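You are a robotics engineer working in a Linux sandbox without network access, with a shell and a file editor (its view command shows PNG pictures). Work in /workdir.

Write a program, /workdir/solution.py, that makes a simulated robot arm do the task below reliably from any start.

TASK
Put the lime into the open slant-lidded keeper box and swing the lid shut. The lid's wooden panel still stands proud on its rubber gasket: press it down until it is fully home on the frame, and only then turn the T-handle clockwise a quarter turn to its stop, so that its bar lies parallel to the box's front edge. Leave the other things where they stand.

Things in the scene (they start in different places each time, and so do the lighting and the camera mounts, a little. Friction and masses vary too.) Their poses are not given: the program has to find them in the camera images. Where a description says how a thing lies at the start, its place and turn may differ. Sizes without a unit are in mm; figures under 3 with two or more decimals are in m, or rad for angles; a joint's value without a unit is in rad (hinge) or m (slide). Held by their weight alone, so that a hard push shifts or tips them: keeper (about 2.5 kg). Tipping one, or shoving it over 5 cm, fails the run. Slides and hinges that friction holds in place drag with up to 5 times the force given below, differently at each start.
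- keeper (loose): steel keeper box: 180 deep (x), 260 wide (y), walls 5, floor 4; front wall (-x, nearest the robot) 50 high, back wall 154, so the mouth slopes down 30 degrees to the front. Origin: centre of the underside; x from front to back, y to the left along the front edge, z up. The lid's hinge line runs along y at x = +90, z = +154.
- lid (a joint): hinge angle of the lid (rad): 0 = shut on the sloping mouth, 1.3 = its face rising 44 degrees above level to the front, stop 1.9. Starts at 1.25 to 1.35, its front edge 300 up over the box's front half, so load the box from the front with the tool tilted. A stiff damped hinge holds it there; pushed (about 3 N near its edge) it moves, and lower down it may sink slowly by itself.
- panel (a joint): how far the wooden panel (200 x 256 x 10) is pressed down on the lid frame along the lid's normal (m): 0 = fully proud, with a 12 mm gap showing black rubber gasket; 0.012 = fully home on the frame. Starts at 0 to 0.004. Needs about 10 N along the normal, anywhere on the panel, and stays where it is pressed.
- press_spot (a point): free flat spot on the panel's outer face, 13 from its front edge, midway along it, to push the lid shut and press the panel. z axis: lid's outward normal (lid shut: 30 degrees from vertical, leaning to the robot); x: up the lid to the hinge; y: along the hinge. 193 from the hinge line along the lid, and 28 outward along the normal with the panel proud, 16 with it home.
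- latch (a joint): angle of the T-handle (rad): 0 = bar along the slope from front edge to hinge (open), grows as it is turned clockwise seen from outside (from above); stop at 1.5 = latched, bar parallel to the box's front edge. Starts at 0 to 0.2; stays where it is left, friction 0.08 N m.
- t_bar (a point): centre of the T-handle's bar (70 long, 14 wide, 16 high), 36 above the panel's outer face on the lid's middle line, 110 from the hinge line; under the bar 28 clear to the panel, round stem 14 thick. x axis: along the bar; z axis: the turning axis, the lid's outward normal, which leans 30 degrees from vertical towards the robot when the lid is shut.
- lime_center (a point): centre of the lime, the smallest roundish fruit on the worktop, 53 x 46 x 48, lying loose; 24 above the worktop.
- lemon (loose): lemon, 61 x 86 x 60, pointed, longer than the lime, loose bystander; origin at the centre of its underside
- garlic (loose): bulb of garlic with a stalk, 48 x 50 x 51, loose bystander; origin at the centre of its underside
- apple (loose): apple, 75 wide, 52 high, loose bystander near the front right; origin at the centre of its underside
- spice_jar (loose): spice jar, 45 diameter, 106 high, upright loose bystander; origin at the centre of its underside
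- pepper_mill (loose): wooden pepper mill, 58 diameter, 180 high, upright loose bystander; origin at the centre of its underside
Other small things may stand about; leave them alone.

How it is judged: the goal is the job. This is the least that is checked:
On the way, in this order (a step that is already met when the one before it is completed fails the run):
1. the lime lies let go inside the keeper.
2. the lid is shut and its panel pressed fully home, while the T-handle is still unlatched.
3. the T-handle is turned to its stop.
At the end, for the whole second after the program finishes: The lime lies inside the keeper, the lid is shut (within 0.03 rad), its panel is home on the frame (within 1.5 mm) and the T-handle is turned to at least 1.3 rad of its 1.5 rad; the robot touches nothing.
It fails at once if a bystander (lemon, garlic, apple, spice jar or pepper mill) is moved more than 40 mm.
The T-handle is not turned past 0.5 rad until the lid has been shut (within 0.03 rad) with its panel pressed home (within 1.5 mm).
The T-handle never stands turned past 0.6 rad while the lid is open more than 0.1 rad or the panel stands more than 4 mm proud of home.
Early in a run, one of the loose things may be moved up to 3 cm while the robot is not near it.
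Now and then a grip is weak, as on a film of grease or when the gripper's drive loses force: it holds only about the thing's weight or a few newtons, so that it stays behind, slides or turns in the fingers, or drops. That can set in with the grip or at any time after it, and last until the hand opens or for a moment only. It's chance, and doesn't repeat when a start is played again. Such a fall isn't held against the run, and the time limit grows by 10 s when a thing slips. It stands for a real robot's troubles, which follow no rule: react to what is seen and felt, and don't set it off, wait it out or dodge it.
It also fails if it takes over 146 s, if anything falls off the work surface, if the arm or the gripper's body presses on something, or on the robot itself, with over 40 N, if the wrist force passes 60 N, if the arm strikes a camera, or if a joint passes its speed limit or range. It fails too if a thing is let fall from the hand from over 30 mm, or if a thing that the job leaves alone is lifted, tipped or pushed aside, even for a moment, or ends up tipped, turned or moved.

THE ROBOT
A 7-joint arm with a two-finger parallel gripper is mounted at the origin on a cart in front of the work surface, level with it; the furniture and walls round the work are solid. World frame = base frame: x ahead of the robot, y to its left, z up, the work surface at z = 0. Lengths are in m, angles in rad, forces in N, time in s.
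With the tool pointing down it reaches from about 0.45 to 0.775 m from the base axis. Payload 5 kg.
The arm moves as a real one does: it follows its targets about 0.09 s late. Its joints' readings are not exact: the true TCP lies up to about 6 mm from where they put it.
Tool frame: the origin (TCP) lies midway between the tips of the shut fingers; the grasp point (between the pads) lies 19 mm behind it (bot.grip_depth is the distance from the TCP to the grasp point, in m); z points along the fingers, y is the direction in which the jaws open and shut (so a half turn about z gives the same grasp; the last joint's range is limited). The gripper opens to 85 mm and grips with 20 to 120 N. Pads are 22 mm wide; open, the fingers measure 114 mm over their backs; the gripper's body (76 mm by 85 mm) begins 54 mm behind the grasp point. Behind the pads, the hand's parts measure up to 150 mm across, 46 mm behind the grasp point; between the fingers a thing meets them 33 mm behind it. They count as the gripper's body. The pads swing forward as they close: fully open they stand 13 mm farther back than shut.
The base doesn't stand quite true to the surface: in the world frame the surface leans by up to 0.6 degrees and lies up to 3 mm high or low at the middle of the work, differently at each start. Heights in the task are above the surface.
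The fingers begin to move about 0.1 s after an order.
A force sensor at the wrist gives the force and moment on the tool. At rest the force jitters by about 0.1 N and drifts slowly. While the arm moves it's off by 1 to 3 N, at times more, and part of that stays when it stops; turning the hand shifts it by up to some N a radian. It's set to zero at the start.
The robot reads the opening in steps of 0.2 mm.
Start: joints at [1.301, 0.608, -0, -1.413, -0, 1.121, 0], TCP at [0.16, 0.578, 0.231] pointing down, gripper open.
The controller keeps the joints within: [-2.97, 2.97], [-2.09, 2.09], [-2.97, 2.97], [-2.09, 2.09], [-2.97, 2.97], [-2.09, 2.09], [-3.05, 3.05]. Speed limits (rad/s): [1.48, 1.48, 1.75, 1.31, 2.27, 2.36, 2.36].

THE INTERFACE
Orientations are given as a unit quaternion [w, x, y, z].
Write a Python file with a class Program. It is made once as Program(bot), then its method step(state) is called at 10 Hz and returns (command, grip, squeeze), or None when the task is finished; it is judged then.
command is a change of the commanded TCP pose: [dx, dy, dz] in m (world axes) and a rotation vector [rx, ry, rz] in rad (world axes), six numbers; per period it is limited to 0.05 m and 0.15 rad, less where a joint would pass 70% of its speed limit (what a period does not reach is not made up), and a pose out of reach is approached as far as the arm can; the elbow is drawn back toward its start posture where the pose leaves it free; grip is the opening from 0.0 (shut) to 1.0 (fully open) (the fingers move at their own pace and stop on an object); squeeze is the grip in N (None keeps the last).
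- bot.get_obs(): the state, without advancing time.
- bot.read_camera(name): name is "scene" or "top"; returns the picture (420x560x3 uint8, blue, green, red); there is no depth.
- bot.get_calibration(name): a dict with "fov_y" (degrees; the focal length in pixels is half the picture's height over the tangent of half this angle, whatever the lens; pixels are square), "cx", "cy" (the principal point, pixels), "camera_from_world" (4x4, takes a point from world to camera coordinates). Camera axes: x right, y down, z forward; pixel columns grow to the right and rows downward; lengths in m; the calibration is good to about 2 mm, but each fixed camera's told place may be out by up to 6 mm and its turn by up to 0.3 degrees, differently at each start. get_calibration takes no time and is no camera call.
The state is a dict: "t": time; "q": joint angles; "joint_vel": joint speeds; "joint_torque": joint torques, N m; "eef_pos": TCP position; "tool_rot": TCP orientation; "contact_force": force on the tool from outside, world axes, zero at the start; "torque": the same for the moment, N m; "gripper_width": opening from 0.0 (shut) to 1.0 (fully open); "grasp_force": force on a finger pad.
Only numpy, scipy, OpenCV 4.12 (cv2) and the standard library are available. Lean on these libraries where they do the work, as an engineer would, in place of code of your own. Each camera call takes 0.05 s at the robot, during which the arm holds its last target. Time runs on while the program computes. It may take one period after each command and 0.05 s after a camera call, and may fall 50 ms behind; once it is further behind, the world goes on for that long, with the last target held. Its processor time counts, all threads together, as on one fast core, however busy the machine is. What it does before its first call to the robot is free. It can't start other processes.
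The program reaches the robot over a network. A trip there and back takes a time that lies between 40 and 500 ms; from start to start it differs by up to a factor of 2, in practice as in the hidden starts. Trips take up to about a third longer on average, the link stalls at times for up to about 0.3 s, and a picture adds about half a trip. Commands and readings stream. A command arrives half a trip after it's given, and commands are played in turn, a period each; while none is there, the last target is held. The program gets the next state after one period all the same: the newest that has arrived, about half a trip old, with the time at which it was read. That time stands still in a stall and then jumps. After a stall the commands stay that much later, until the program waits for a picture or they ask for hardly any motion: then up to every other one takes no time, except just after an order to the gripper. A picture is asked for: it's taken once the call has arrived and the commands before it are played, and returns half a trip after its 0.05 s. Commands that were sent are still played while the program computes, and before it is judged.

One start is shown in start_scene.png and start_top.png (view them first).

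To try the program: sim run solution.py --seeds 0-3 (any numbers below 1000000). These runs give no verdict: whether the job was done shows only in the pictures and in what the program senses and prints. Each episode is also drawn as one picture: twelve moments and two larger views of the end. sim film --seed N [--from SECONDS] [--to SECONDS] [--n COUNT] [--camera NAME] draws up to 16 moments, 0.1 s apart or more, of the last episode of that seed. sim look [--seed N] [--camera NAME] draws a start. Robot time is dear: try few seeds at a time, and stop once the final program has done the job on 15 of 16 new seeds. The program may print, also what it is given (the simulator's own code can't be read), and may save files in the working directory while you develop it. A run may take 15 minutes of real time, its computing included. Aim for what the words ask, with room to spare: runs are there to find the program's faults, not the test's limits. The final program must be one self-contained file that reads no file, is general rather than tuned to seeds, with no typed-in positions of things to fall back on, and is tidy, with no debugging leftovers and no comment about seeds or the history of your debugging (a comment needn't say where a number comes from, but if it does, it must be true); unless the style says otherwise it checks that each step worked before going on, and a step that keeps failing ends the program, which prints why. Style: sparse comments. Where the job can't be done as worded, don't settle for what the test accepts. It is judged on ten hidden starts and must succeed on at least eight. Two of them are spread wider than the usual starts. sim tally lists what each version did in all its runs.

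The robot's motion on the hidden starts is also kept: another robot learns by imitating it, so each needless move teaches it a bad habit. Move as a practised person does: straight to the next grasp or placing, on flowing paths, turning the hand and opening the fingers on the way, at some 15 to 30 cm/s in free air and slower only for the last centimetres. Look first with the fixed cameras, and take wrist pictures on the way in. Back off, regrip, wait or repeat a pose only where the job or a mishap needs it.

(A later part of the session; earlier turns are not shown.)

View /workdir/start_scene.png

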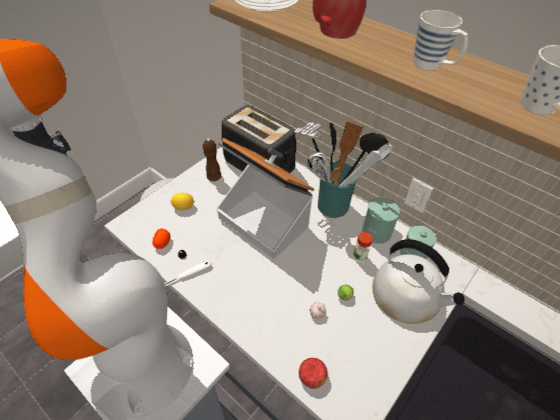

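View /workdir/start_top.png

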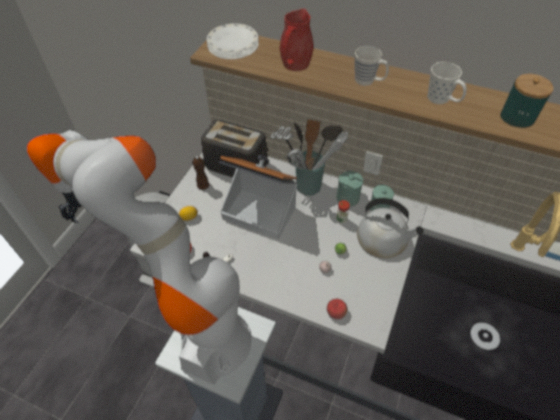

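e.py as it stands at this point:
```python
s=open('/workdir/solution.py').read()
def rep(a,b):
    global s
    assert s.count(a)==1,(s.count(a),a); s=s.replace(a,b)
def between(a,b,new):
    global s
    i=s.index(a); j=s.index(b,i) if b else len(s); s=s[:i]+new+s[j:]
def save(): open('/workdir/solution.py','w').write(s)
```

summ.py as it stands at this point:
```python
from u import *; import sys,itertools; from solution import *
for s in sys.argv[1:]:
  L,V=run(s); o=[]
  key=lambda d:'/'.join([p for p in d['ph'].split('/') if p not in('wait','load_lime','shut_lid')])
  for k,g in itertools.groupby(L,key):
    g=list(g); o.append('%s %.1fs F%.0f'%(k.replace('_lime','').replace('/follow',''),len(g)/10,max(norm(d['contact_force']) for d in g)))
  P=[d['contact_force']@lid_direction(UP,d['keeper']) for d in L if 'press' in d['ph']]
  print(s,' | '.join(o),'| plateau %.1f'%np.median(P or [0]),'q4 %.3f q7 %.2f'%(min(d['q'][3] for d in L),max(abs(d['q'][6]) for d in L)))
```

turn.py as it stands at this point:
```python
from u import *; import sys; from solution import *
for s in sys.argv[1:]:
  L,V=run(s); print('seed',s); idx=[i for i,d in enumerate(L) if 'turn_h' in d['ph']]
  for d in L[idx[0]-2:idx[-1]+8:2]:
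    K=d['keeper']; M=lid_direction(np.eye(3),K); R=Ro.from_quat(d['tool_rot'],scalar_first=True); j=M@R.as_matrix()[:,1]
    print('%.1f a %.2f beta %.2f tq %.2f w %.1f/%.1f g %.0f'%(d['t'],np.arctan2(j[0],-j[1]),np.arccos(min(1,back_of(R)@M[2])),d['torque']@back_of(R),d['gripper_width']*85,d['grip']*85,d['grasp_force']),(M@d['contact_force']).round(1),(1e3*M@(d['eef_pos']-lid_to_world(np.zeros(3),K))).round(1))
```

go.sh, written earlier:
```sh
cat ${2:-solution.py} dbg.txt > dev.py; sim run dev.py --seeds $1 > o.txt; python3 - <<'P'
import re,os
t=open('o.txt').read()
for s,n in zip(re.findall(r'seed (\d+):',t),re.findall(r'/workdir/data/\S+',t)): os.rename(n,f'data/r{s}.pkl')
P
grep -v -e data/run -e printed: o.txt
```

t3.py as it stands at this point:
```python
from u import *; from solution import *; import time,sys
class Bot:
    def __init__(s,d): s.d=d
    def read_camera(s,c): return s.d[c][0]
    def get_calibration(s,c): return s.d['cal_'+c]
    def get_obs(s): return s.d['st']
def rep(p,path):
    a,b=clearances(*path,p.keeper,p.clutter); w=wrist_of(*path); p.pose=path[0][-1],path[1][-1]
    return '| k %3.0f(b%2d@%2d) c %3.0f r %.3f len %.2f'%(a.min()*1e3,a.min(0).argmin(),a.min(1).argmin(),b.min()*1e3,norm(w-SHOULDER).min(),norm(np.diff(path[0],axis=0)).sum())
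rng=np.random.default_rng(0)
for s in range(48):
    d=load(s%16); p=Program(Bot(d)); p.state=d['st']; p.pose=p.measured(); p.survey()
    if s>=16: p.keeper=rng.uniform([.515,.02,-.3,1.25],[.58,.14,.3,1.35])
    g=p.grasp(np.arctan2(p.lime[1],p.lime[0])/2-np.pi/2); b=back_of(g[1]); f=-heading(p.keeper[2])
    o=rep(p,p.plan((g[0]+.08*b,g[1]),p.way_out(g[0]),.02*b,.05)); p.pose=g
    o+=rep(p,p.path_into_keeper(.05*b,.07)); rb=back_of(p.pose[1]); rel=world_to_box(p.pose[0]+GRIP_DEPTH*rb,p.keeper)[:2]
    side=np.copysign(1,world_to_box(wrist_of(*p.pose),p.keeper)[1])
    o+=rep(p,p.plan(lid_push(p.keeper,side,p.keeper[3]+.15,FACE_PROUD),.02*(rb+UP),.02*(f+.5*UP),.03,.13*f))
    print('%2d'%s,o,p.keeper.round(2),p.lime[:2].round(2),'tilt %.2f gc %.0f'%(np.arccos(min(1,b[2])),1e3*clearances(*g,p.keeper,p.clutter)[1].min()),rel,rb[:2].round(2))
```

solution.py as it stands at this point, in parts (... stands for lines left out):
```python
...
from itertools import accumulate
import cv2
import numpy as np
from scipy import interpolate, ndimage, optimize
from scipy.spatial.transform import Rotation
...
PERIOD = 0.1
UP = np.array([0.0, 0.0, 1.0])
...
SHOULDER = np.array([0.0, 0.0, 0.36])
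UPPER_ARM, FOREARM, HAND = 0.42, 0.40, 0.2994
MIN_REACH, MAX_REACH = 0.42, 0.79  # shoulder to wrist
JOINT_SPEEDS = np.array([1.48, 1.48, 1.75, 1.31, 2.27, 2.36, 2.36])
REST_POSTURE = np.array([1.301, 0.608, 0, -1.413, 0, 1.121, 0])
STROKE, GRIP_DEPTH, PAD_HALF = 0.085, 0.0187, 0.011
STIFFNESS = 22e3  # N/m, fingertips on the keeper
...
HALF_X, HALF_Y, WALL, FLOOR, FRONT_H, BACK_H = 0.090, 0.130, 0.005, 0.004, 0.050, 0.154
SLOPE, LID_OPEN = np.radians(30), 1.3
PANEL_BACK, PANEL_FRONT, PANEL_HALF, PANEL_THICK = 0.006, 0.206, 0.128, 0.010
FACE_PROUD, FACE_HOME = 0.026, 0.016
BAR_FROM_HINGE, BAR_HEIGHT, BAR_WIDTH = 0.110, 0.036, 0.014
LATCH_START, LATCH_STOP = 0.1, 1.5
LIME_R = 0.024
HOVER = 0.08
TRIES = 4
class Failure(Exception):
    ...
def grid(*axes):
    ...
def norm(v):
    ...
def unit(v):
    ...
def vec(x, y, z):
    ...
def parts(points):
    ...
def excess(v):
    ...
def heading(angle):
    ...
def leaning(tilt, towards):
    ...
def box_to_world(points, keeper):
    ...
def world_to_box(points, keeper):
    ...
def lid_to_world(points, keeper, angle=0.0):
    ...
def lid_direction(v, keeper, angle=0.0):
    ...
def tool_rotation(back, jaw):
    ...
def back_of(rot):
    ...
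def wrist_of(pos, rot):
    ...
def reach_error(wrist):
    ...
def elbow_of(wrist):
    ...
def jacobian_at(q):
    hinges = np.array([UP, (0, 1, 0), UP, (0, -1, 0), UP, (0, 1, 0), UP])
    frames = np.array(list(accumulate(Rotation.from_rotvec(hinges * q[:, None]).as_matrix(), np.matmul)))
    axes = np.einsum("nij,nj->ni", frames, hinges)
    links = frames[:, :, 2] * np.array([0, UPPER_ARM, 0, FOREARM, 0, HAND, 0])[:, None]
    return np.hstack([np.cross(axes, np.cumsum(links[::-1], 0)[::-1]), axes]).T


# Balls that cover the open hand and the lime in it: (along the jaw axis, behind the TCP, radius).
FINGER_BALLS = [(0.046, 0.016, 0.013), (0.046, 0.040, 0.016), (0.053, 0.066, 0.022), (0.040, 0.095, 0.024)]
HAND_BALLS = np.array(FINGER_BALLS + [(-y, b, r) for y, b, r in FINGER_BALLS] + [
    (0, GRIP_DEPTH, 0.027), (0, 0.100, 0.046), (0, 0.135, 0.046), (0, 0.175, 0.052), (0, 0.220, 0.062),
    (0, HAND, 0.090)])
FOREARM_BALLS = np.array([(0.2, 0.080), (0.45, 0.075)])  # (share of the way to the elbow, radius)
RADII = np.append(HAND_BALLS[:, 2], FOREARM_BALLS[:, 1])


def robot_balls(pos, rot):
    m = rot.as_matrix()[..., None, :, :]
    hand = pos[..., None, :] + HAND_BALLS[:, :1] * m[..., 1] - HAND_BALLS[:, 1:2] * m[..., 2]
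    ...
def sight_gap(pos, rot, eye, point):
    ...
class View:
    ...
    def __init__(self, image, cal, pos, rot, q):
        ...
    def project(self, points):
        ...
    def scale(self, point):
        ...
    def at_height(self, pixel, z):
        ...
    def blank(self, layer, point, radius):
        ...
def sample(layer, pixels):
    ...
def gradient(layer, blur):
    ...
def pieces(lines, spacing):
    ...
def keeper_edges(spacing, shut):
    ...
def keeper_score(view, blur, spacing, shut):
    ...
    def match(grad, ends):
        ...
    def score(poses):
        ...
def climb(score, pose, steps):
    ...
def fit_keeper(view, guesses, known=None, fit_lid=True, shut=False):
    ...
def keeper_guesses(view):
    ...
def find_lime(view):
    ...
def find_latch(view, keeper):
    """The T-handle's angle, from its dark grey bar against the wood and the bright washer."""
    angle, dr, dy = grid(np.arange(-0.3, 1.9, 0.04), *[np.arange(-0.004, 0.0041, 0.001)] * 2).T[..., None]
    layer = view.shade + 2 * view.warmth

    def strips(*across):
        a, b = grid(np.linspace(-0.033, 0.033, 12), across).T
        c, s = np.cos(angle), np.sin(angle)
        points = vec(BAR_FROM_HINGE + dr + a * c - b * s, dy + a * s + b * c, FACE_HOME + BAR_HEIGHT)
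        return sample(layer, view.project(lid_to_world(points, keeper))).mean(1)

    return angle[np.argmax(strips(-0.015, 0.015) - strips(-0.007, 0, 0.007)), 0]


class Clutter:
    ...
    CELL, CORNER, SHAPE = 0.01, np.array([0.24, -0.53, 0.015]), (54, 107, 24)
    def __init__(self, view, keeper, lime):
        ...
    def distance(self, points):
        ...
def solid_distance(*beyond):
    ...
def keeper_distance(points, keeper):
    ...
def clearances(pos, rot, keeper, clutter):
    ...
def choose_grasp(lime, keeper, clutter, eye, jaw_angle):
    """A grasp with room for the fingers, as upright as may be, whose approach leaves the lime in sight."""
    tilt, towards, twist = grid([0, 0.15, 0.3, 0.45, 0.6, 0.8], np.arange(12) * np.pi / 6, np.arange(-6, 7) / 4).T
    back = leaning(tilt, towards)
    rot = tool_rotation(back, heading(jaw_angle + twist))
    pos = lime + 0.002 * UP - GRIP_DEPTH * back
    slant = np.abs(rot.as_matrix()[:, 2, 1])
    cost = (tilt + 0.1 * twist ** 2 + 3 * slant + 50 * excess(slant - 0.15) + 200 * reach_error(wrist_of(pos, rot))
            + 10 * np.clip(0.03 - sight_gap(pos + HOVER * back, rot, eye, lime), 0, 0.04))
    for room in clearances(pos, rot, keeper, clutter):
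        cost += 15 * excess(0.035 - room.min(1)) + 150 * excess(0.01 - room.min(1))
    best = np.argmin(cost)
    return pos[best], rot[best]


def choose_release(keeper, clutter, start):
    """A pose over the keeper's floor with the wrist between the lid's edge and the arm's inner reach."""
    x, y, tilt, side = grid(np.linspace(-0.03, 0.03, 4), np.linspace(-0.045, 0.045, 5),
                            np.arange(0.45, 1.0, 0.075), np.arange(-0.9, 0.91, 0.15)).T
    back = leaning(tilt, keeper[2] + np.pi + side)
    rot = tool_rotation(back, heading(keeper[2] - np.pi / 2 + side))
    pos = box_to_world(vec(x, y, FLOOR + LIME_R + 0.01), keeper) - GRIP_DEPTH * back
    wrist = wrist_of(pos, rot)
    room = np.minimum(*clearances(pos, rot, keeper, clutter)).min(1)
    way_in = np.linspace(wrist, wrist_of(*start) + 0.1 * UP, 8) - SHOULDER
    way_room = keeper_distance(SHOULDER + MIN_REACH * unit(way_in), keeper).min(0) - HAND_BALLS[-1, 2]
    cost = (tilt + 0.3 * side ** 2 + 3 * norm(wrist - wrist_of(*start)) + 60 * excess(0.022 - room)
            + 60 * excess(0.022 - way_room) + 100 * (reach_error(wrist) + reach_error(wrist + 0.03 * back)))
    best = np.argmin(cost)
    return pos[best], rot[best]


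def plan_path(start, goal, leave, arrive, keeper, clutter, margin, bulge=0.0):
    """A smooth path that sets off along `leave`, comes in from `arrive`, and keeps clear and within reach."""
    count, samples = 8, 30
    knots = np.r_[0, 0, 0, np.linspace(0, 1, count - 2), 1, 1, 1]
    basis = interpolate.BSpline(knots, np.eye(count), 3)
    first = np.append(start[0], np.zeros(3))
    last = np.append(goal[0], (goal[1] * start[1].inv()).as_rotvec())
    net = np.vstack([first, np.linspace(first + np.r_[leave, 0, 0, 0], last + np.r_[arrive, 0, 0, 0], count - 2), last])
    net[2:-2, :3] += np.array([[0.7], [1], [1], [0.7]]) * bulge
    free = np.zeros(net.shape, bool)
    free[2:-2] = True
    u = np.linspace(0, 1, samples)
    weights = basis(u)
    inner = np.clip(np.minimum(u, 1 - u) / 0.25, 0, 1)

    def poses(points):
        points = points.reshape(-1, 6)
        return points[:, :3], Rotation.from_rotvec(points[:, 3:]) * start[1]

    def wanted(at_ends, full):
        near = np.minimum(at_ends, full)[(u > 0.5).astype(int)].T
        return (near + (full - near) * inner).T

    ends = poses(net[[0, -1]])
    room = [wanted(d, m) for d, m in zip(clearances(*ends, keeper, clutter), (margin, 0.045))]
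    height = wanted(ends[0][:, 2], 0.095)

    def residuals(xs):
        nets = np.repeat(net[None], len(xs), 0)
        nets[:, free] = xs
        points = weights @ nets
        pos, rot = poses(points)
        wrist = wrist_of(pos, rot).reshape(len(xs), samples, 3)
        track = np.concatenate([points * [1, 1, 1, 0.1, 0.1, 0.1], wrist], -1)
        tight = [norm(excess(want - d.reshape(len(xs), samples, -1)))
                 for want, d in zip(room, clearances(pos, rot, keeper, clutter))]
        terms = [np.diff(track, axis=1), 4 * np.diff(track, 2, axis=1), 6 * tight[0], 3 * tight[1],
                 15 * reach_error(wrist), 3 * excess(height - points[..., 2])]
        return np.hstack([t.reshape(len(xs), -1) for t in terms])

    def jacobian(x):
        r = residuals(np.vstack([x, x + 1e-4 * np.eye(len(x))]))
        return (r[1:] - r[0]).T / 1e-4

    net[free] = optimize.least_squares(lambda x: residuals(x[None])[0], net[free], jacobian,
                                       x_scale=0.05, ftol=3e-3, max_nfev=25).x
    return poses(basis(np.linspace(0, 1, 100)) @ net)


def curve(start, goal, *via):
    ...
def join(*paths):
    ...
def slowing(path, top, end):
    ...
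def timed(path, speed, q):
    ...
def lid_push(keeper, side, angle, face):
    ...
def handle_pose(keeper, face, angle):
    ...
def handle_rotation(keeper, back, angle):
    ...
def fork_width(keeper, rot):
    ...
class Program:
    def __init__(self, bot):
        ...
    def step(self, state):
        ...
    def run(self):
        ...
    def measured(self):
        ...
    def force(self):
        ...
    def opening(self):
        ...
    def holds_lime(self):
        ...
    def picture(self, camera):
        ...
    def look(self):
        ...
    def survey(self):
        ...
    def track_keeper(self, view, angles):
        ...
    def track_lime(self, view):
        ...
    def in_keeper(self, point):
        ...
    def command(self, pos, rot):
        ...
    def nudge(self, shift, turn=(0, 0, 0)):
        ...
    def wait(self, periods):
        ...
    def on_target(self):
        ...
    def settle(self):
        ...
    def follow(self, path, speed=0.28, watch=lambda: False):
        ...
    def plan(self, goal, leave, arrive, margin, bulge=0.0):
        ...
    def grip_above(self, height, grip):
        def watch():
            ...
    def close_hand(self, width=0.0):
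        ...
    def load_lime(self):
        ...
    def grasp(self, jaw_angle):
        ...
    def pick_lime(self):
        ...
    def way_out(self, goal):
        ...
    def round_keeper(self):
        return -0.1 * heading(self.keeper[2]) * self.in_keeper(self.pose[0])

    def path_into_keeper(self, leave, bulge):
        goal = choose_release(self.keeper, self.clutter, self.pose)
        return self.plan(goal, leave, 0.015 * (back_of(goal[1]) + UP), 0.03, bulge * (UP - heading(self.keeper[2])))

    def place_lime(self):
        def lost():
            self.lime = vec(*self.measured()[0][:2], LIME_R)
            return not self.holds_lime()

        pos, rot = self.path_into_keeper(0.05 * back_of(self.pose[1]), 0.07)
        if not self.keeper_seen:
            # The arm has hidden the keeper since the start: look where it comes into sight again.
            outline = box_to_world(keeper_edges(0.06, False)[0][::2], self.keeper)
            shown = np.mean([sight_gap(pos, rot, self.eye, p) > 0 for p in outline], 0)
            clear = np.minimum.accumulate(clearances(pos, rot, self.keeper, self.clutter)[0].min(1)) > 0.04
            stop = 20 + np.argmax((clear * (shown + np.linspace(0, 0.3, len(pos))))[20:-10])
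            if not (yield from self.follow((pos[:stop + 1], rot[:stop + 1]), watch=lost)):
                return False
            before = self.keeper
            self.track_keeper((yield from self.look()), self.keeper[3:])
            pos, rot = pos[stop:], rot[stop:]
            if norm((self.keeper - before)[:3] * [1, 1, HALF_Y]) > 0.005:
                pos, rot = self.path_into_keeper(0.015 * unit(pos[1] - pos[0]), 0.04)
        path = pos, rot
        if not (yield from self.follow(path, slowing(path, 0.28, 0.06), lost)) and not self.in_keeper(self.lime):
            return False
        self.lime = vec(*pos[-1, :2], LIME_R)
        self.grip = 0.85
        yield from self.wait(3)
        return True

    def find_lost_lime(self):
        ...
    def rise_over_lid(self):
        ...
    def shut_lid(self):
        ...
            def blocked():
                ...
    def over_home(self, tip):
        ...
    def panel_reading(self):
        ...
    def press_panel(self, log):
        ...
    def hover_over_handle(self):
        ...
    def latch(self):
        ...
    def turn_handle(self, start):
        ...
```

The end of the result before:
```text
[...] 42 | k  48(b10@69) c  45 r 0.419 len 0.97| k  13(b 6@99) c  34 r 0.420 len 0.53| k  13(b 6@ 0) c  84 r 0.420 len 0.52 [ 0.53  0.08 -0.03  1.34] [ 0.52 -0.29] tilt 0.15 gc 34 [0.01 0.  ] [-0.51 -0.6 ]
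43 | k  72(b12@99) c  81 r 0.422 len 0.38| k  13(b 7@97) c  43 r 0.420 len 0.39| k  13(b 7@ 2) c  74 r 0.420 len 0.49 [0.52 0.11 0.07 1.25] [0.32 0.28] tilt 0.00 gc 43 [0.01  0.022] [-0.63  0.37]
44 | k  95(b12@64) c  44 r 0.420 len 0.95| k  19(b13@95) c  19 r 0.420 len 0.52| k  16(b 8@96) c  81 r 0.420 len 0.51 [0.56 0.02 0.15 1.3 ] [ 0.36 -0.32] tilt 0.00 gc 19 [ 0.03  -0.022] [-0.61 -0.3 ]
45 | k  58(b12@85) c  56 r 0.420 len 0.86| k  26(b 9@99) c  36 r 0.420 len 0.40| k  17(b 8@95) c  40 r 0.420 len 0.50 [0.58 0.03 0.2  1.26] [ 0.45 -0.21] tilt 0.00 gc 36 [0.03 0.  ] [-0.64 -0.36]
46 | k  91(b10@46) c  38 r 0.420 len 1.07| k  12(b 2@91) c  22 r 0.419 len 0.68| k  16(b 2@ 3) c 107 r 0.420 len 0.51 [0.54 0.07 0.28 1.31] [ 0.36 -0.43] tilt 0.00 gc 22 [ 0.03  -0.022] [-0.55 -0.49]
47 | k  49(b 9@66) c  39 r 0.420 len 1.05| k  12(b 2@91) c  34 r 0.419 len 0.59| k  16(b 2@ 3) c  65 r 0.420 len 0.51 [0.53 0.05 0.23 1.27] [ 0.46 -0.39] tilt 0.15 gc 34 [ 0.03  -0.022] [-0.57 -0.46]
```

```bash
cd /workdir; python3 - <<'E'
from e import *
rep("view.shade + 2 * view.warmth","view.shade + 3 * view.warmth")
rep('''        cost += 15 * excess(0.035 - room.min(1)) + 150 * excess(0.01 - room.min(1))
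''','''        room = np.delete(room, LIME_BALL, 1).min(1)
        cost += 15 * excess(0.035 - room) + 60 * excess(0.018 - room)
''')
rep("FOREARM_BALLS = ","LIME_BALL = 2 * len(FINGER_BALLS)\nFOREARM_BALLS = ")
rep('''def choose_release(keeper, clutter, start):
    """A pose over the keeper's floor with the wrist between the lid's edge and the arm's inner reach."""''','''def release_poses(keeper, clutter, start):
    """The best poses over the keeper's floor that lean to the right, to the front and to the left."""''')
between("    way_in = np","def plan_path",'''    cost = (tilt + 0.3 * side ** 2 + 3 * norm(wrist - wrist_of(*start)) + 80 * excess(0.022 - room)
            + 100 * (reach_error(wrist) + reach_error(wrist + 0.03 * back)))
    order = np.argsort(cost)
    firsts = np.unique(np.digitize(side[order], (-0.25, 0.25)), return_index=True)[1]
    return [(pos[i], rot[i]) for i in order[np.sort(firsts)]]


''')
between("        goal = choose_release","    def place_lime",'''        best = None, -np.inf
        for goal in release_poses(self.keeper, self.clutter, self.pose):
            path = self.plan(goal, leave, 0.015 * (back_of(goal[1]) + UP), 0.03, bulge * (UP - heading(self.keeper[2])))
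            room = clearances(*path, self.keeper, self.clutter)[0].min() - reach_error(wrist_of(*path)).max()
            if room > best[1]:
                best = path, room
            if room > 0.015:
                break
        return best[0]

''')
save()
E
sed -i 's/1e3\*clearances(\*g,p.keeper,p.clutter)\[1\].min()/1e3*np.delete(clearances(*g,p.keeper,p.clutter)[1],8).min()/' t3.py; OMP_NUM_THREADS=1 python3 t3.py
```

```bash
cd /workdir; bash go.sh 4-8; python3 summ.py 4 5 6 7 8; python3 turn.py 4
```

```text
 0 | k  47(b 9@63) c  40 r 0.420 len 1.07| k  22(b 9@99) c  38 r 0.420 len 0.66| k  15(b 8@96) c 137 r 0.420 len 0.49 [ 0.57  0.04 -0.2   1.35] [ 0.46 -0.4 ] tilt 0.15 gc 38 [ 0.01 -0.  ] [-0.59  0.22]
 1 | k  68(b12@79) c  67 r 0.420 len 0.80| k  18(b13@92) c 108 r 0.419 len 0.41| k  16(b 8@96) c 108 r 0.419 len 0.52 [0.56 0.13 0.18 1.33] [ 0.43 -0.15] tilt 0.00 gc 127 [ 0.01 -0.  ] [-0.48 -0.48]
 2 | k  56(b 6@68) c  28 r 0.419 len 1.03| k  23(b 9@99) c  13 r 0.420 len 0.66| k  15(b 8@95) c 103 r 0.420 len 0.49 [ 0.55  0.05 -0.18  1.34] [ 0.43 -0.31] tilt 0.00 gc 18 [ 0.01 -0.  ] [-0.56  0.29]
 3 | k 152(b13@99) c  40 r 0.587 len 0.44| k  17(b 2@99) c  25 r 0.420 len 0.49| k  15(b 8@96) c  84 r 0.420 len 0.51 [0.54 0.04 0.03 1.35] [0.51 0.39] tilt 0.15 gc 25 [ 0.01 -0.  ] [-0.55  0.48]
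 4 | k  49(b11@80) c  61 r 0.420 len 0.84| k  22(b 9@99) c 100 r 0.420 len 0.42| k  16(b 8@96) c 135 r 0.420 len 0.49 [ 0.58  0.07 -0.17  1.33] [ 0.46 -0.17] tilt 0.00 gc 100 [ 0.01  -0.023] [-0.59  0.19]
 5 | k  72(b 9@58) c  42 r 0.420 len 1.07| k  22(b 9@99) c  42 r 0.420 len 0.67| k  16(b 8@95) c 127 r 0.420 len 0.49 [ 0.58  0.11 -0.1   1.32] [ 0.42 -0.42] tilt 0.00 gc 42 [ 0.01  -0.023] [-0.61  0.15]
 6 | k  49(b11@74) c  36 r 0.420 len 0.97| k  23(b 9@99) c  14 r 0.420 len 0.54| k  15(b 8@96) c 131 r 0.420 len 0.49 [ 0.57  0.06 -0.05  1.36] [ 0.54 -0.3 ] tilt 0.30 gc 18 [ 0.01 -0.  ] [-0.59  0.21]
 7 | k 144(b13@99) c  20 r 0.548 len 0.33| k  22(b 9@99) c   6 r 0.438 len 0.48| k  16(b 8@96) c 100 r 0.430 len 0.48 [ 0.57  0.12 -0.12  1.33] [0.37 0.46] tilt 0.15 gc 6 [0.01  0.022] [-0.6   0.17]
 8 | k 108(b 9@57) c  40 r 0.420 len 1.06| k  21(b13@93) c  41 r 0.419 len 0.75| k  16(b 8@95) c  78 r 0.420 len 0.51 [0.56 0.12 0.13 1.32] [ 0.34 -0.4 ] tilt 0.00 gc 67 [ 0.03 -0.  ] [-0.67  0.12]
 9 | k  93(b12@77) c  64 r 0.420 len 0.83| k  23(b 9@99) c  68 r 0.420 len 0.40| k  15(b 8@96) c 122 r 0.420 len 0.49 [0.58 0.05 0.11 1.35] [ 0.4  -0.19] tilt 0.00 gc 68 [0.01 0.  ] [-0.57 -0.25]
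10 | k  49(b11@75) c  46 r 0.420 len 0.95| k  22(b 9@99) c  34 r 0.420 len 0.51| k  16(b 8@95) c 139 r 0.420 len 0.50 [ 0.59  0.04 -0.14  1.3 ] [ 0.52 -0.29] tilt 0.15 gc 34 [0.01  0.023] [-0.62 -0.01]
11 | k 124(b13@99) c  81 r 0.422 len 0.38| k  18(b13@95) c  43 r 0.420 len 0.42| k  16(b 8@96) c 100 r 0.420 len 0.50 [ 0.53  0.07 -0.19  1.3 ] [0.32 0.28] tilt 0.00 gc 44 [0.03  0.022] [-0.6   0.32]
12 | k  71(b11@61) c  33 r 0.420 len 0.95| k  21(b13@95) c  19 r 0.420 len 0.69| k  17(b 8@95) c  87 r 0.420 len 0.50 [ 0.55  0.13 -0.12  1.27] [ 0.36 -0.32] tilt 0.00 gc 25 [0.03  0.022] [-0.68  0.08]
13 | k  62(b11@72) c  56 r 0.420 len 0.86| k  18(b13@93) c  36 r 0.419 len 0.53| k  16(b 8@95) c 114 r 0.419 len 0.50 [ 0.58  0.12 -0.1   1.33] [ 0.45 -0.21] tilt 0.00 gc 36 [0.01 0.  ] [-0.6  -0.33]
14 | k 120(b12@62) c  43 r 0.419 len 1.07| k  23(b 9@99) c  26 r 0.419 len 0.67| k  15(b 8@95) c 142 r 0.420 len 0.50 [0.58 0.06 0.15 1.35] [ 0.36 -0.43] tilt 0.15 gc 33 [0.01 0.  ] [-0.56 -0.27]
15 | k  49(b 9@59) c  40 r 0.420 len 1.04| k  22(b 9@99) c  34 r 0.420 len 0.72| k  16(b 8@95) c 124 r 0.420 len 0.49 [ 0.57  0.11 -0.19  1.3 ] [ 0.46 -0.39] tilt 0.15 gc 34 [0.01  0.022] [-0.62  0.03]
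16 | k  48(b 9@60) c  40 r 0.419 len 1.08| k  26(b 9@99) c  38 r 0.420 len 0.75| k  17(b 8@95) c 110 r 0.420 len 0.50 [ 0.56  0.05 -0.28  1.25] [ 0.46 -0.4 ] tilt 0.15 gc 38 [ 0.03  -0.023] [-0.62  0.4 ]
17 | k  64(b12@78) c  67 r 0.420 len 0.80| k  22(b13@95) c 116 r 0.420 len 0.44| k  16(b 8@95) c 115 r 0.420 len 0.50 [0.57 0.13 0.06 1.32] [ 0.43 -0.15] tilt 0.00 gc 127 [ 0.01  -0.023] [-0.61  0.15]
18 | k 106(b 6@64) c  28 r 0.419 len 1.03| k  19(b13@95) c  13 r 0.420 len 0.70| k  16(b13@ 6) c  47 r 0.418 len 0.54 [0.55 0.13 0.19 1.25] [ 0.43 -0.31] tilt 0.00 gc 18 [ 0.03 -0.  ] [-0.71  0.19]
19 | k 173(b13@99) c  40 r 0.587 len 0.44| k  20(b 0@99) c  25 r 0.420 len 0.58| k  17(b 8@96) c 113 r 0.420 len 0.51 [0.57 0.02 0.14 1.27] [0.51 0.39] tilt 0.15 gc 25 [0.03  0.045] [-0.61 -0.41]
20 | k  48(b11@78) c  64 r 0.420 len 0.84| k  22(b13@98) c 100 r 0.420 len 0.46| k  16(b 8@95) c 116 r 0.420 len 0.49 [ 0.57  0.08 -0.12  1.29] [ 0.46 -0.17] tilt 0.00 gc 100 [ 0.01 -0.  ] [-0.6   0.17]
21 | k  47(b 9@63) c  39 r 0.420 len 1.07| k  13(b 6@99) c  29 r 0.419 len 0.62| k  13(b 6@ 0) c  29 r 0.419 len 0.51 [0.52 0.03 0.1  1.31] [ 0.42 -0.42] tilt 0.00 gc 42 [0.01 0.  ] [-0.42 -0.66]
22 | k  50(b11@66) c  36 r 0.420 len 0.96| k  20(b 2@93) c  14 r 0.420 len 0.47| k  15(b 8@96) c 126 r 0.420 len 0.49 [0.56 0.07 0.3  1.35] [ 0.54 -0.3 ] tilt 0.30 gc 18 [ 0.01  -0.022] [-0.52 -0.35]
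23 | k 145(b13@99) c  20 r 0.548 len 0.33| k  18(b 6@96) c   6 r 0.420 len 0.53| k  16(b 6@ 5) c  81 r 0.419 len 0.50 [0.56 0.1  0.11 1.29] [0.37 0.46] tilt 0.15 gc 6 [0.01  0.022] [-0.64  0.23]
24 | k  55(b 9@57) c  40 r 0.420 len 1.06| k  17(b 6@97) c  37 r 0.420 len 0.79| k  16(b 6@ 4) c  37 r 0.420 len 0.51 [0.52 0.11 0.02 1.28] [ 0.34 -0.4 ] tilt 0.00 gc 67 [0.03  0.022] [-0.67  0.31]
25 | k  80(b11@65) c  64 r 0.420 len 0.83| k  14(b 2@90) c  68 r 0.418 len 0.48| k  16(b 2@ 5) c 121 r 0.420 len 0.52 [0.55 0.13 0.26 1.29] [ 0.4  -0.19] tilt 0.00 gc 68 [ 0.03  -0.022] [-0.56 -0.48]
26 | k  48(b11@73) c  45 r 0.420 len 0.96| k  17(b 6@96) c  34 r 0.420 len 0.60| k  16(b 6@ 3) c  86 r 0.420 len 0.51 [0.55 0.06 0.06 1.28] [ 0.52 -0.29] tilt 0.15 gc 34 [0.03  0.022] [-0.68  0.28]
27 | k 116(b13@99) c  81 r 0.422 len 0.38| k  22(b 9@99) c  43 r 0.420 len 0.37| k  16(b 8@96) c  57 r 0.420 len 0.49 [ 0.54  0.13 -0.16  1.31] [0.32 0.28] tilt 0.00 gc 44 [0.01  0.022] [-0.59  0.19]
28 | k  73(b11@62) c  33 r 0.420 len 0.95| k   9(b 3@96) c  19 r 0.420 len 0.60| k   9(b 3@ 3) c 119 r 0.420 len 0.51 [0.52 0.12 0.17 1.27] [ 0.36 -0.32] tilt 0.00 gc 25 [ 0.01  -0.022] [-0.44 -0.59]
29 | k  48(b11@82) c  56 r 0.420 len 0.87| k  26(b 9@99) c  36 r 0.420 len 0.45| k  17(b 8@96) c  66 r 0.420 len 0.50 [ 0.57  0.03 -0.1   1.27] [ 0.45 -0.21] tilt 0.00 gc 36 [ 0.03 -0.  ] [-0.68  0.28]
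30 | k  61(b10@56) c  43 r 0.419 len 1.07| k  26(b 9@99) c  26 r 0.420 len 0.78| k  17(b 8@96) c  81 r 0.420 len 0.50 [ 0.54  0.12 -0.16  1.26] [ 0.36 -0.43] tilt 0.15 gc 33 [ 0.03  -0.023] [-0.66  0.33]
31 | k  47(b 9@63) c  41 r 0.420 len 1.06| k  20(b13@94) c  34 r 0.420 len 0.75| k  16(b 8@95) c 112 r 0.420 len 0.50 [ 0.54  0.04 -0.25  1.31] [ 0.46 -0.39] tilt 0.15 gc 34 [ 0.03 -0.  ] [-0.58  0.35]
32 | k  49(b 9@58) c  38 r 0.420 len 1.08| k  23(b 9@99) c  38 r 0.420 len 0.76| k  16(b 8@96) c  93 r 0.420 len 0.49 [ 0.53  0.1  -0.18  1.34] [ 0.46 -0.4 ] tilt 0.15 gc 38 [ 0.01 -0.  ] [-0.55  0.29]
33 | k  49(b12@84) c  74 r 0.420 len 0.81| k  17(b 6@99) c  77 r 0.420 len 0.34| k  16(b 8@96) c  77 r 0.419 len 0.50 [0.54 0.03 0.08 1.34] [ 0.43 -0.15] tilt 0.15 gc 103 [0.01 0.  ] [-0.5  -0.54]
34 | k  83(b 6@63) c  28 r 0.419 len 1.03| k  23(b13@95) c  13 r 0.420 len 0.74| k  16(b 8@95) c  56 r 0.420 len 0.50 [ 0.54  0.13 -0.    1.29] [ 0.43 -0.31] tilt 0.00 gc 18 [0.03  0.022] [-0.67  0.1 ]
35 | k  67(b13@99) c  40 r 0.587 len 0.44| k  20(b 4@99) c  25 r 0.420 len 0.44| k  17(b 8@96) c  79 r 0.418 len 0.54 [0.56 0.14 0.27 1.3 ] [0.51 0.39] tilt 0.15 gc 25 [ 0.03 -0.  ] [-0.72  0.13]
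36 | k  49(b11@80) c  55 r 0.420 len 0.83| k  23(b13@93) c 100 r 0.419 len 0.44| k  16(b 8@95) c 103 r 0.420 len 0.50 [0.56 0.08 0.02 1.33] [ 0.46 -0.17] tilt 0.00 gc 100 [ 0.03 -0.  ] [-0.65  0.19]
37 | k  68(b10@59) c  42 r 0.420 len 1.07| k  17(b 6@99) c  42 r 0.420 len 0.68| k  16(b 8@96) c  87 r 0.420 len 0.50 [0.54 0.11 0.13 1.34] [ 0.42 -0.42] tilt 0.00 gc 42 [0.01 0.  ] [-0.47 -0.56]
38 | k  49(b11@69) c  36 r 0.420 len 0.96| k  17(b 6@99) c  14 r 0.420 len 0.54| k  15(b 8@96) c  95 r 0.420 len 0.50 [0.52 0.11 0.26 1.35] [ 0.54 -0.3 ] tilt 0.30 gc 18 [0.01 0.  ] [-0.39 -0.62]
39 | k 103(b13@99) c  20 r 0.548 len 0.33| k  17(b 6@99) c   6 r 0.420 len 0.69| k  15(b 8@95) c 101 r 0.420 len 0.50 [0.52 0.12 0.29 1.35] [0.37 0.46] tilt 0.15 gc 6 [0.01  0.023] [-0.37 -0.63]
40 | k  92(b 9@51) c  40 r 0.420 len 1.06| k  17(b 6@99) c  42 r 0.419 len 0.76| k  16(b 8@95) c 103 r 0.420 len 0.50 [0.52 0.14 0.23 1.33] [ 0.34 -0.4 ] tilt 0.00 gc 67 [0.01 0.  ] [-0.41 -0.61]
41 | k  64(b12@74) c  64 r 0.420 len 0.83| k  22(b13@95) c  68 r 0.420 len 0.39| k  16(b 8@95) c 126 r 0.420 len 0.49 [0.55 0.05 0.18 1.34] [ 0.4  -0.19] tilt 0.00 gc 68 [ 0.01 -0.  ] [-0.48 -0.48]
42 | k  48(b10@69) c  45 r 0.419 len 0.97| k  22(b 9@99) c  34 r 0.420 len 0.62| k  16(b 8@96) c  88 r 0.420 len 0.50 [ 0.53  0.08 -0.03  1.34] [ 0.52 -0.29] tilt 0.15 gc 34 [ 0.01  -0.023] [-0.55  0.4 ]
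43 | k  72(b12@99) c  81 r 0.422 len 0.38| k  13(b 7@97) c  43 r 0.420 len 0.39| k  13(b 7@ 2) c  74 r 0.420 len 0.49 [0.52 0.11 0.07 1.25] [0.32 0.28] tilt 0.00 gc 44 [0.01  0.022] [-0.63  0.37]
44 | k  95(b12@64) c  33 r 0.420 len 0.95| k  18(b13@95) c  19 r 0.419 len 0.53| k  16(b 8@96) c  81 r 0.420 len 0.51 [0.56 0.02 0.15 1.3 ] [ 0.36 -0.32] tilt 0.00 gc 25 [ 0.03  -0.022] [-0.61 -0.3 ]
45 | k  58(b12@85) c  56 r 0.420 len 0.86| k  26(b 9@99) c  36 r 0.420 len 0.40| k  17(b 8@95) c  40 r 0.420 len 0.50 [0.58 0.03 0.2  1.26] [ 0.45 -0.21] tilt 0.00 gc 36 [0.03 0.  ] [-0.64 -0.36]
46 | k  92(b10@47) c  43 r 0.419 len 1.07| k  13(b 2@99) c  26 r 0.419 len 0.78| k  13(b 2@ 0) c  51 r 0.420 len 0.52 [0.54 0.07 0.28 1.31] [ 0.36 -0.43] tilt 0.15 gc 33 [ 0.01 -0.  ] [-0.64  0.46]
47 | k  49(b 9@66) c  39 r 0.420 len 1.05| k  12(b 2@91) c  34 r 0.419 len 0.59| k  16(b 2@ 3) c  65 r 0.420 len 0.51 [0.53 0.05 0.23 1.27] [ 0.46 -0.39] tilt 0.15 gc 34 [ 0.03  -0.022] [-0.57 -0.46]
```

```text
seed 4: ran (31.2 s, 0.52 s of it while the program computed)
  peaks (forces smoothed over 0.04 s; joint_speed as a share of its limit): {'wrist_N': 33.28, 'joint_speed': 0.58}
      t 5.1 keeper True [-0.  3. -1.] 1.333
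      t 5.1 lime True [-1. -0.] 0.76
      t 13.1 keeper True [ 1. -3.  0.] 1.331
      t 13.1 lime True [-32.  -3.] 0.77
      t 22.7 keeper True [ 1. -2. -1.] 0.01
      t 22.7 keeper True [-0.  0.  1.] 0.0
      t 28.0 turn True face err -0.9 [-5.4 -2.8 20.4] lag 5
      t 29.7 keeper True [  0.  -1. -11.] 0.0
      latch 1.50
    Done: lime inside, lid shut, panel home, T-handle turned.
seed 5: ran (38.54 s, 0.62 s of it while the program computed)
  peaks (forces smoothed over 0.04 s; joint_speed as a share of its limit): {'wrist_N': 35.55, 'joint_speed': 0.57}
      t 6.7 keeper False [0. 0. 0.] 1.315
      t 6.7 lime True [ 19. -14.] 0.93
      t 7.5 lime True [ 0. -0.] 0.95
      t 12.1 keeper True [-1.  1. -2.] 1.315
      t 18.2 keeper True [ 2. -0.  1.] 1.312
      t 18.2 lime True [-39.  10.] 0.86
      t 29.3 keeper True [3. 1. 9.] -0.034
      t 29.3 keeper True [ 0. -1. -3.] 0.0
      t 34.9 turn True face err 1.3 [-3.4 -0.6  6. ] lag 7
      t 36.9 keeper True [  1.   0. -78.] 0.0
      latch 1.62
    Done: lime inside, lid shut, panel home, T-handle turned.
seed 6: ran (31.97 s, 0.53 s of it while the program computed)
  peaks (forces smoothed over 0.04 s; joint_speed as a share of its limit): {'wrist_N': 36.69, 'joint_speed': 0.54}
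      t 5.4 keeper True [-4. -1. -9.] 1.361
      t 5.9 lime True [-1.  1.] 0.48
      t 14.5 keeper True [4. 1. 8.] 1.36
      t 14.5 lime True [7. 8.] 0.8
      t 23.2 keeper True [ 2. -2.  0.] 0.02
      t 23.2 keeper True [-0.  1. -3.] 0.0
      t 28.8 turn True face err 4.7 [-2.9 -0.8 12.4] lag 5
      t 30.5 keeper True [  1.   4. -35.] 0.0
      latch 1.54
    Done: lime inside, lid shut, panel home, T-handle turned.
seed 7: ran (28.28 s, 0.43 s of it while the program computed)
  peaks (forces smoothed over 0.04 s; joint_speed as a share of its limit): {'wrist_N': 35.62, 'joint_speed': 0.52}
      t 3.1 keeper True [0. 0. 0.] 1.331
      t 3.1 lime True [-2. -1.] 0.77
      t 11.2 keeper True [23.  8.  4.] 1.33
      t 11.2 lime True [-27.  22.] 0.76
      t 20.2 keeper True [ 0. -0. -1.] -0.009
      t 20.2 keeper True [ 0. -0.  0.] 0.0
      t 25.1 turn True face err 3.4 [-11.1  -2.2  14.4] lag 5
      t 26.8 keeper True [1. 6. 2.] 0.0
      latch 1.42
    Done: lime inside, lid shut, panel home, T-handle turned.
seed 8: ran (38.23 s, 0.62 s of it while the program computed)
  peaks (forces smoothed over 0.04 s; joint_speed as a share of its limit): {'wrist_N': 37.52, 'joint_speed': 0.55}
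      t 6.8 keeper False [0. 0. 0.] 1.316
      t 6.8 lime True [16.  3.] 0.86
      t 7.7 lime True [-0. -0.] 0.84
      t 13.1 keeper True [ 0.  3. 12.] 1.316
      t 18.9 keeper True [  3.  -2. -19.] 1.303
      t 18.9 lime True [-46.   2.] 0.77
      t 28.5 keeper True [ 2.  4. -3.] -0.021
      t 28.5 keeper True [-0. -1.  2.] 0.0
      t 34.7 turn True face err 3.5 [-1.9  1.5  8.7] lag 7
      t 36.6 keeper True [  2.   0. -91.] 0.0
      latch 1.54
    Done: lime inside, lid shut, panel home, T-handle turned.
seed 4 drawn, picture: /workdir/pics/film_41_4.png
seed 5 drawn, picture: /workdir/pics/film_41_5.png
seed 6 drawn, picture: /workdir/pics/film_41_6.png
seed 7 drawn, picture: /workdir/pics/film_41_7.png
seed 8 drawn, picture: /workdir/pics/film_41_8.png
5 run
4 pick 4.6s F6 | pick/close_hand 0.9s F10 | place 2.5s F10 | place 0.3s F1 | rise_over_lid 2.4s F5 | follow 2.4s F5 | settle 0.5s F2 | press_panel 4.7s F24 | hover_over_handle 1.4s F34 | latch 0.8s F2 | latch/close_hand 0.8s F4 | latch/turn_handle/turn_handle 3.6s F22 | latch 0.2s F21 | latch 0.9s F16 |  0.1s F1 | plateau 9.2 q4 -2.069 q7 1.96
5 pick 5.6s F8 | pick/close_hand 1.1s F8 | place 3.9s F9 | place 0.3s F2 | rise_over_lid 2.3s F3 | follow 2.4s F6 | settle 0.7s F11 | press_panel 5.6s F25 | hover_over_handle 1.4s F35 | latch 0.8s F1 | latch/close_hand 1.0s F2 | latch/turn_handle/turn_handle 3.7s F12 | latch 0.2s F7 | latch 0.9s F4 |  0.1s F2 | plateau 9.0 q4 -2.069 q7 1.91
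6 pick 5.1s F2 | pick/close_hand 0.9s F6 | place 3.2s F6 | place 0.3s F2 | rise_over_lid 2.4s F2 | follow 2.5s F8 | settle 0.6s F12 | press_panel 3.5s F23 | hover_over_handle 1.3s F37 | latch 0.8s F4 | latch/close_hand 0.8s F7 | latch/turn_handle/turn_handle 3.9s F11 | latch 0.2s F14 | latch 0.9s F15 |  0.1s F1 | plateau 9.2 q4 -2.070 q7 1.71
7 pick 2.8s F3 | pick/close_hand 0.9s F9 | place 3.0s F9 | place 0.3s F2 | rise_over_lid 2.2s F5 | follow 2.5s F4 | settle 0.6s F12 | press_panel 3.6s F26 | hover_over_handle 1.5s F36 | latch 0.8s F3 | latch/close_hand 0.8s F24 | latch/turn_handle/turn_handle 3.2s F15 | latch 0.2s F20 | latch 0.9s F20 |  0.1s F1 | plateau 9.4 q4 -2.037 q7 1.99
8 pick 5.5s F5 | pick/close_hand 1.1s F9 | place 4.3s F9 | place 0.3s F3 | rise_over_lid 2.5s F3 | follow 2.4s F10 | settle 0.6s F13 | press_panel 4.4s F23 | hover_over_handle 1.3s F38 | latch 0.8s F3 | latch/close_hand 1.0s F4 | latch/turn_handle/turn_handle 4.3s F10 | latch 0.2s F9 | latch 0.9s F10 |  0.1s F2 | plateau 9.4 q4 -2.078 q7 1.68
seed 4
24.2 a 0.10 beta 0.01 tq -0.02 w 22.2/14.3 g 0 [0.3 0.8 0.1] [110.1  -0.   44.1]
24.4 a 0.10 beta 0.01 tq -0.38 w 14.7/14.3 g 21 [0.5 1.6 2.9] [110.1   0.1  44.1]
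24.6 a 0.10 beta 0.01 tq -0.38 w 14.7/14.3 g 21 [0.8 1.8 3.2] [110.1   0.1  44.1]
24.8 a 0.10 beta 0.01 tq -0.34 w 14.7/14.4 g 20 [0.5 1.9 3.3] [110.1   0.1  44.2]
25.0 a 0.16 beta 0.01 tq -0.02 w 14.5/14.4 g 4 [1.4 2.3 1.4] [110.3   0.2  44.1]
25.2 a 0.27 beta 0.01 tq 0.42 w 14.5/14.4 g 13 [1.4 5.4 3.4] [110.5   0.3  44. ]
25.4 a 0.39 beta 0.01 tq 0.46 w 14.5/14.4 g 15 [-0.9  7.7  1. ] [110.3   0.8  43.9]
25.6 a 0.51 beta 0.01 tq 0.46 w 14.5/14.4 g 16 [-3.   8.4  3.4] [110.2   1.1  43.9]
25.8 a 0.62 beta 0.01 tq 0.47 w 14.5/14.5 g 15 [-4.5  5.6  5.2] [109.8   2.2  43.8]
26.0 a 0.75 beta 0.01 tq 0.43 w 14.5/14.5 g 15 [-5.8  2.   9.8] [109.2   3.4  43.7]
26.2 a 0.87 beta 0.01 tq 0.41 w 14.5/14.5 g 15 [-5.6  0.  13. ] [108.6   4.3  43.6]
26.4 a 0.99 beta 0.01 tq 0.43 w 14.5/14.5 g 15 [-6.7 -0.4 15.1] [107.9   5.1  43.5]
26.6 a 1.11 beta 0.01 tq 0.45 w 14.5/14.5 g 15 [-7.7 -0.2 13.9] [107.    5.7  43.5]
26.8 a 1.22 beta 0.01 tq 0.47 w 14.5/14.5 g 17 [-8.8  0.9 11.6] [106.3   6.1  43.6]
27.0 a 1.34 beta 0.01 tq 0.47 w 14.5/14.5 g 17 [-10.2   1.8   9.1] [105.4   6.5  43.6]
27.2 a 1.46 beta 0.01 tq 0.48 w 14.5/14.5 g 17 [-10.8   1.7   8.7] [104.4   6.8  43.6]
27.4 a 1.53 beta 0.01 tq 0.45 w 14.5/14.5 g 17 [-9.7 -0.3 10.2] [103.7   7.   43.6]
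27.6 a 1.56 beta 0.01 tq 0.46 w 14.5/14.5 g 17 [-8.8 -2.5 13.9] [103.3   7.1  43.5]
27.8 a 1.58 beta 0.01 tq 0.46 w 14.5/14.5 g 17 [-6.7 -3.5 19.5] [103.    7.2  43.4]
28.0 a 1.61 beta 0.01 tq 0.76 w 14.5/46.8 g 25 [-6.1 -2.8 19.8] [102.8   7.2  43.3]
28.2 a 1.63 beta 0.01 tq 1.04 w 14.7/46.8 g 33 [-6.4  0.  14.7] [102.5   7.4  43.4]
28.4 a 1.65 beta 0.01 tq 1.35 w 14.7/46.8 g 41 [-6.8  1.5 11. ] [102.5   7.3  43.5]
28.6 a 1.66 beta 0.01 tq -0.01 w 36.5/46.8 g 0 [-0.5  0.8 -0.3] [103.4   7.   43.4]
```

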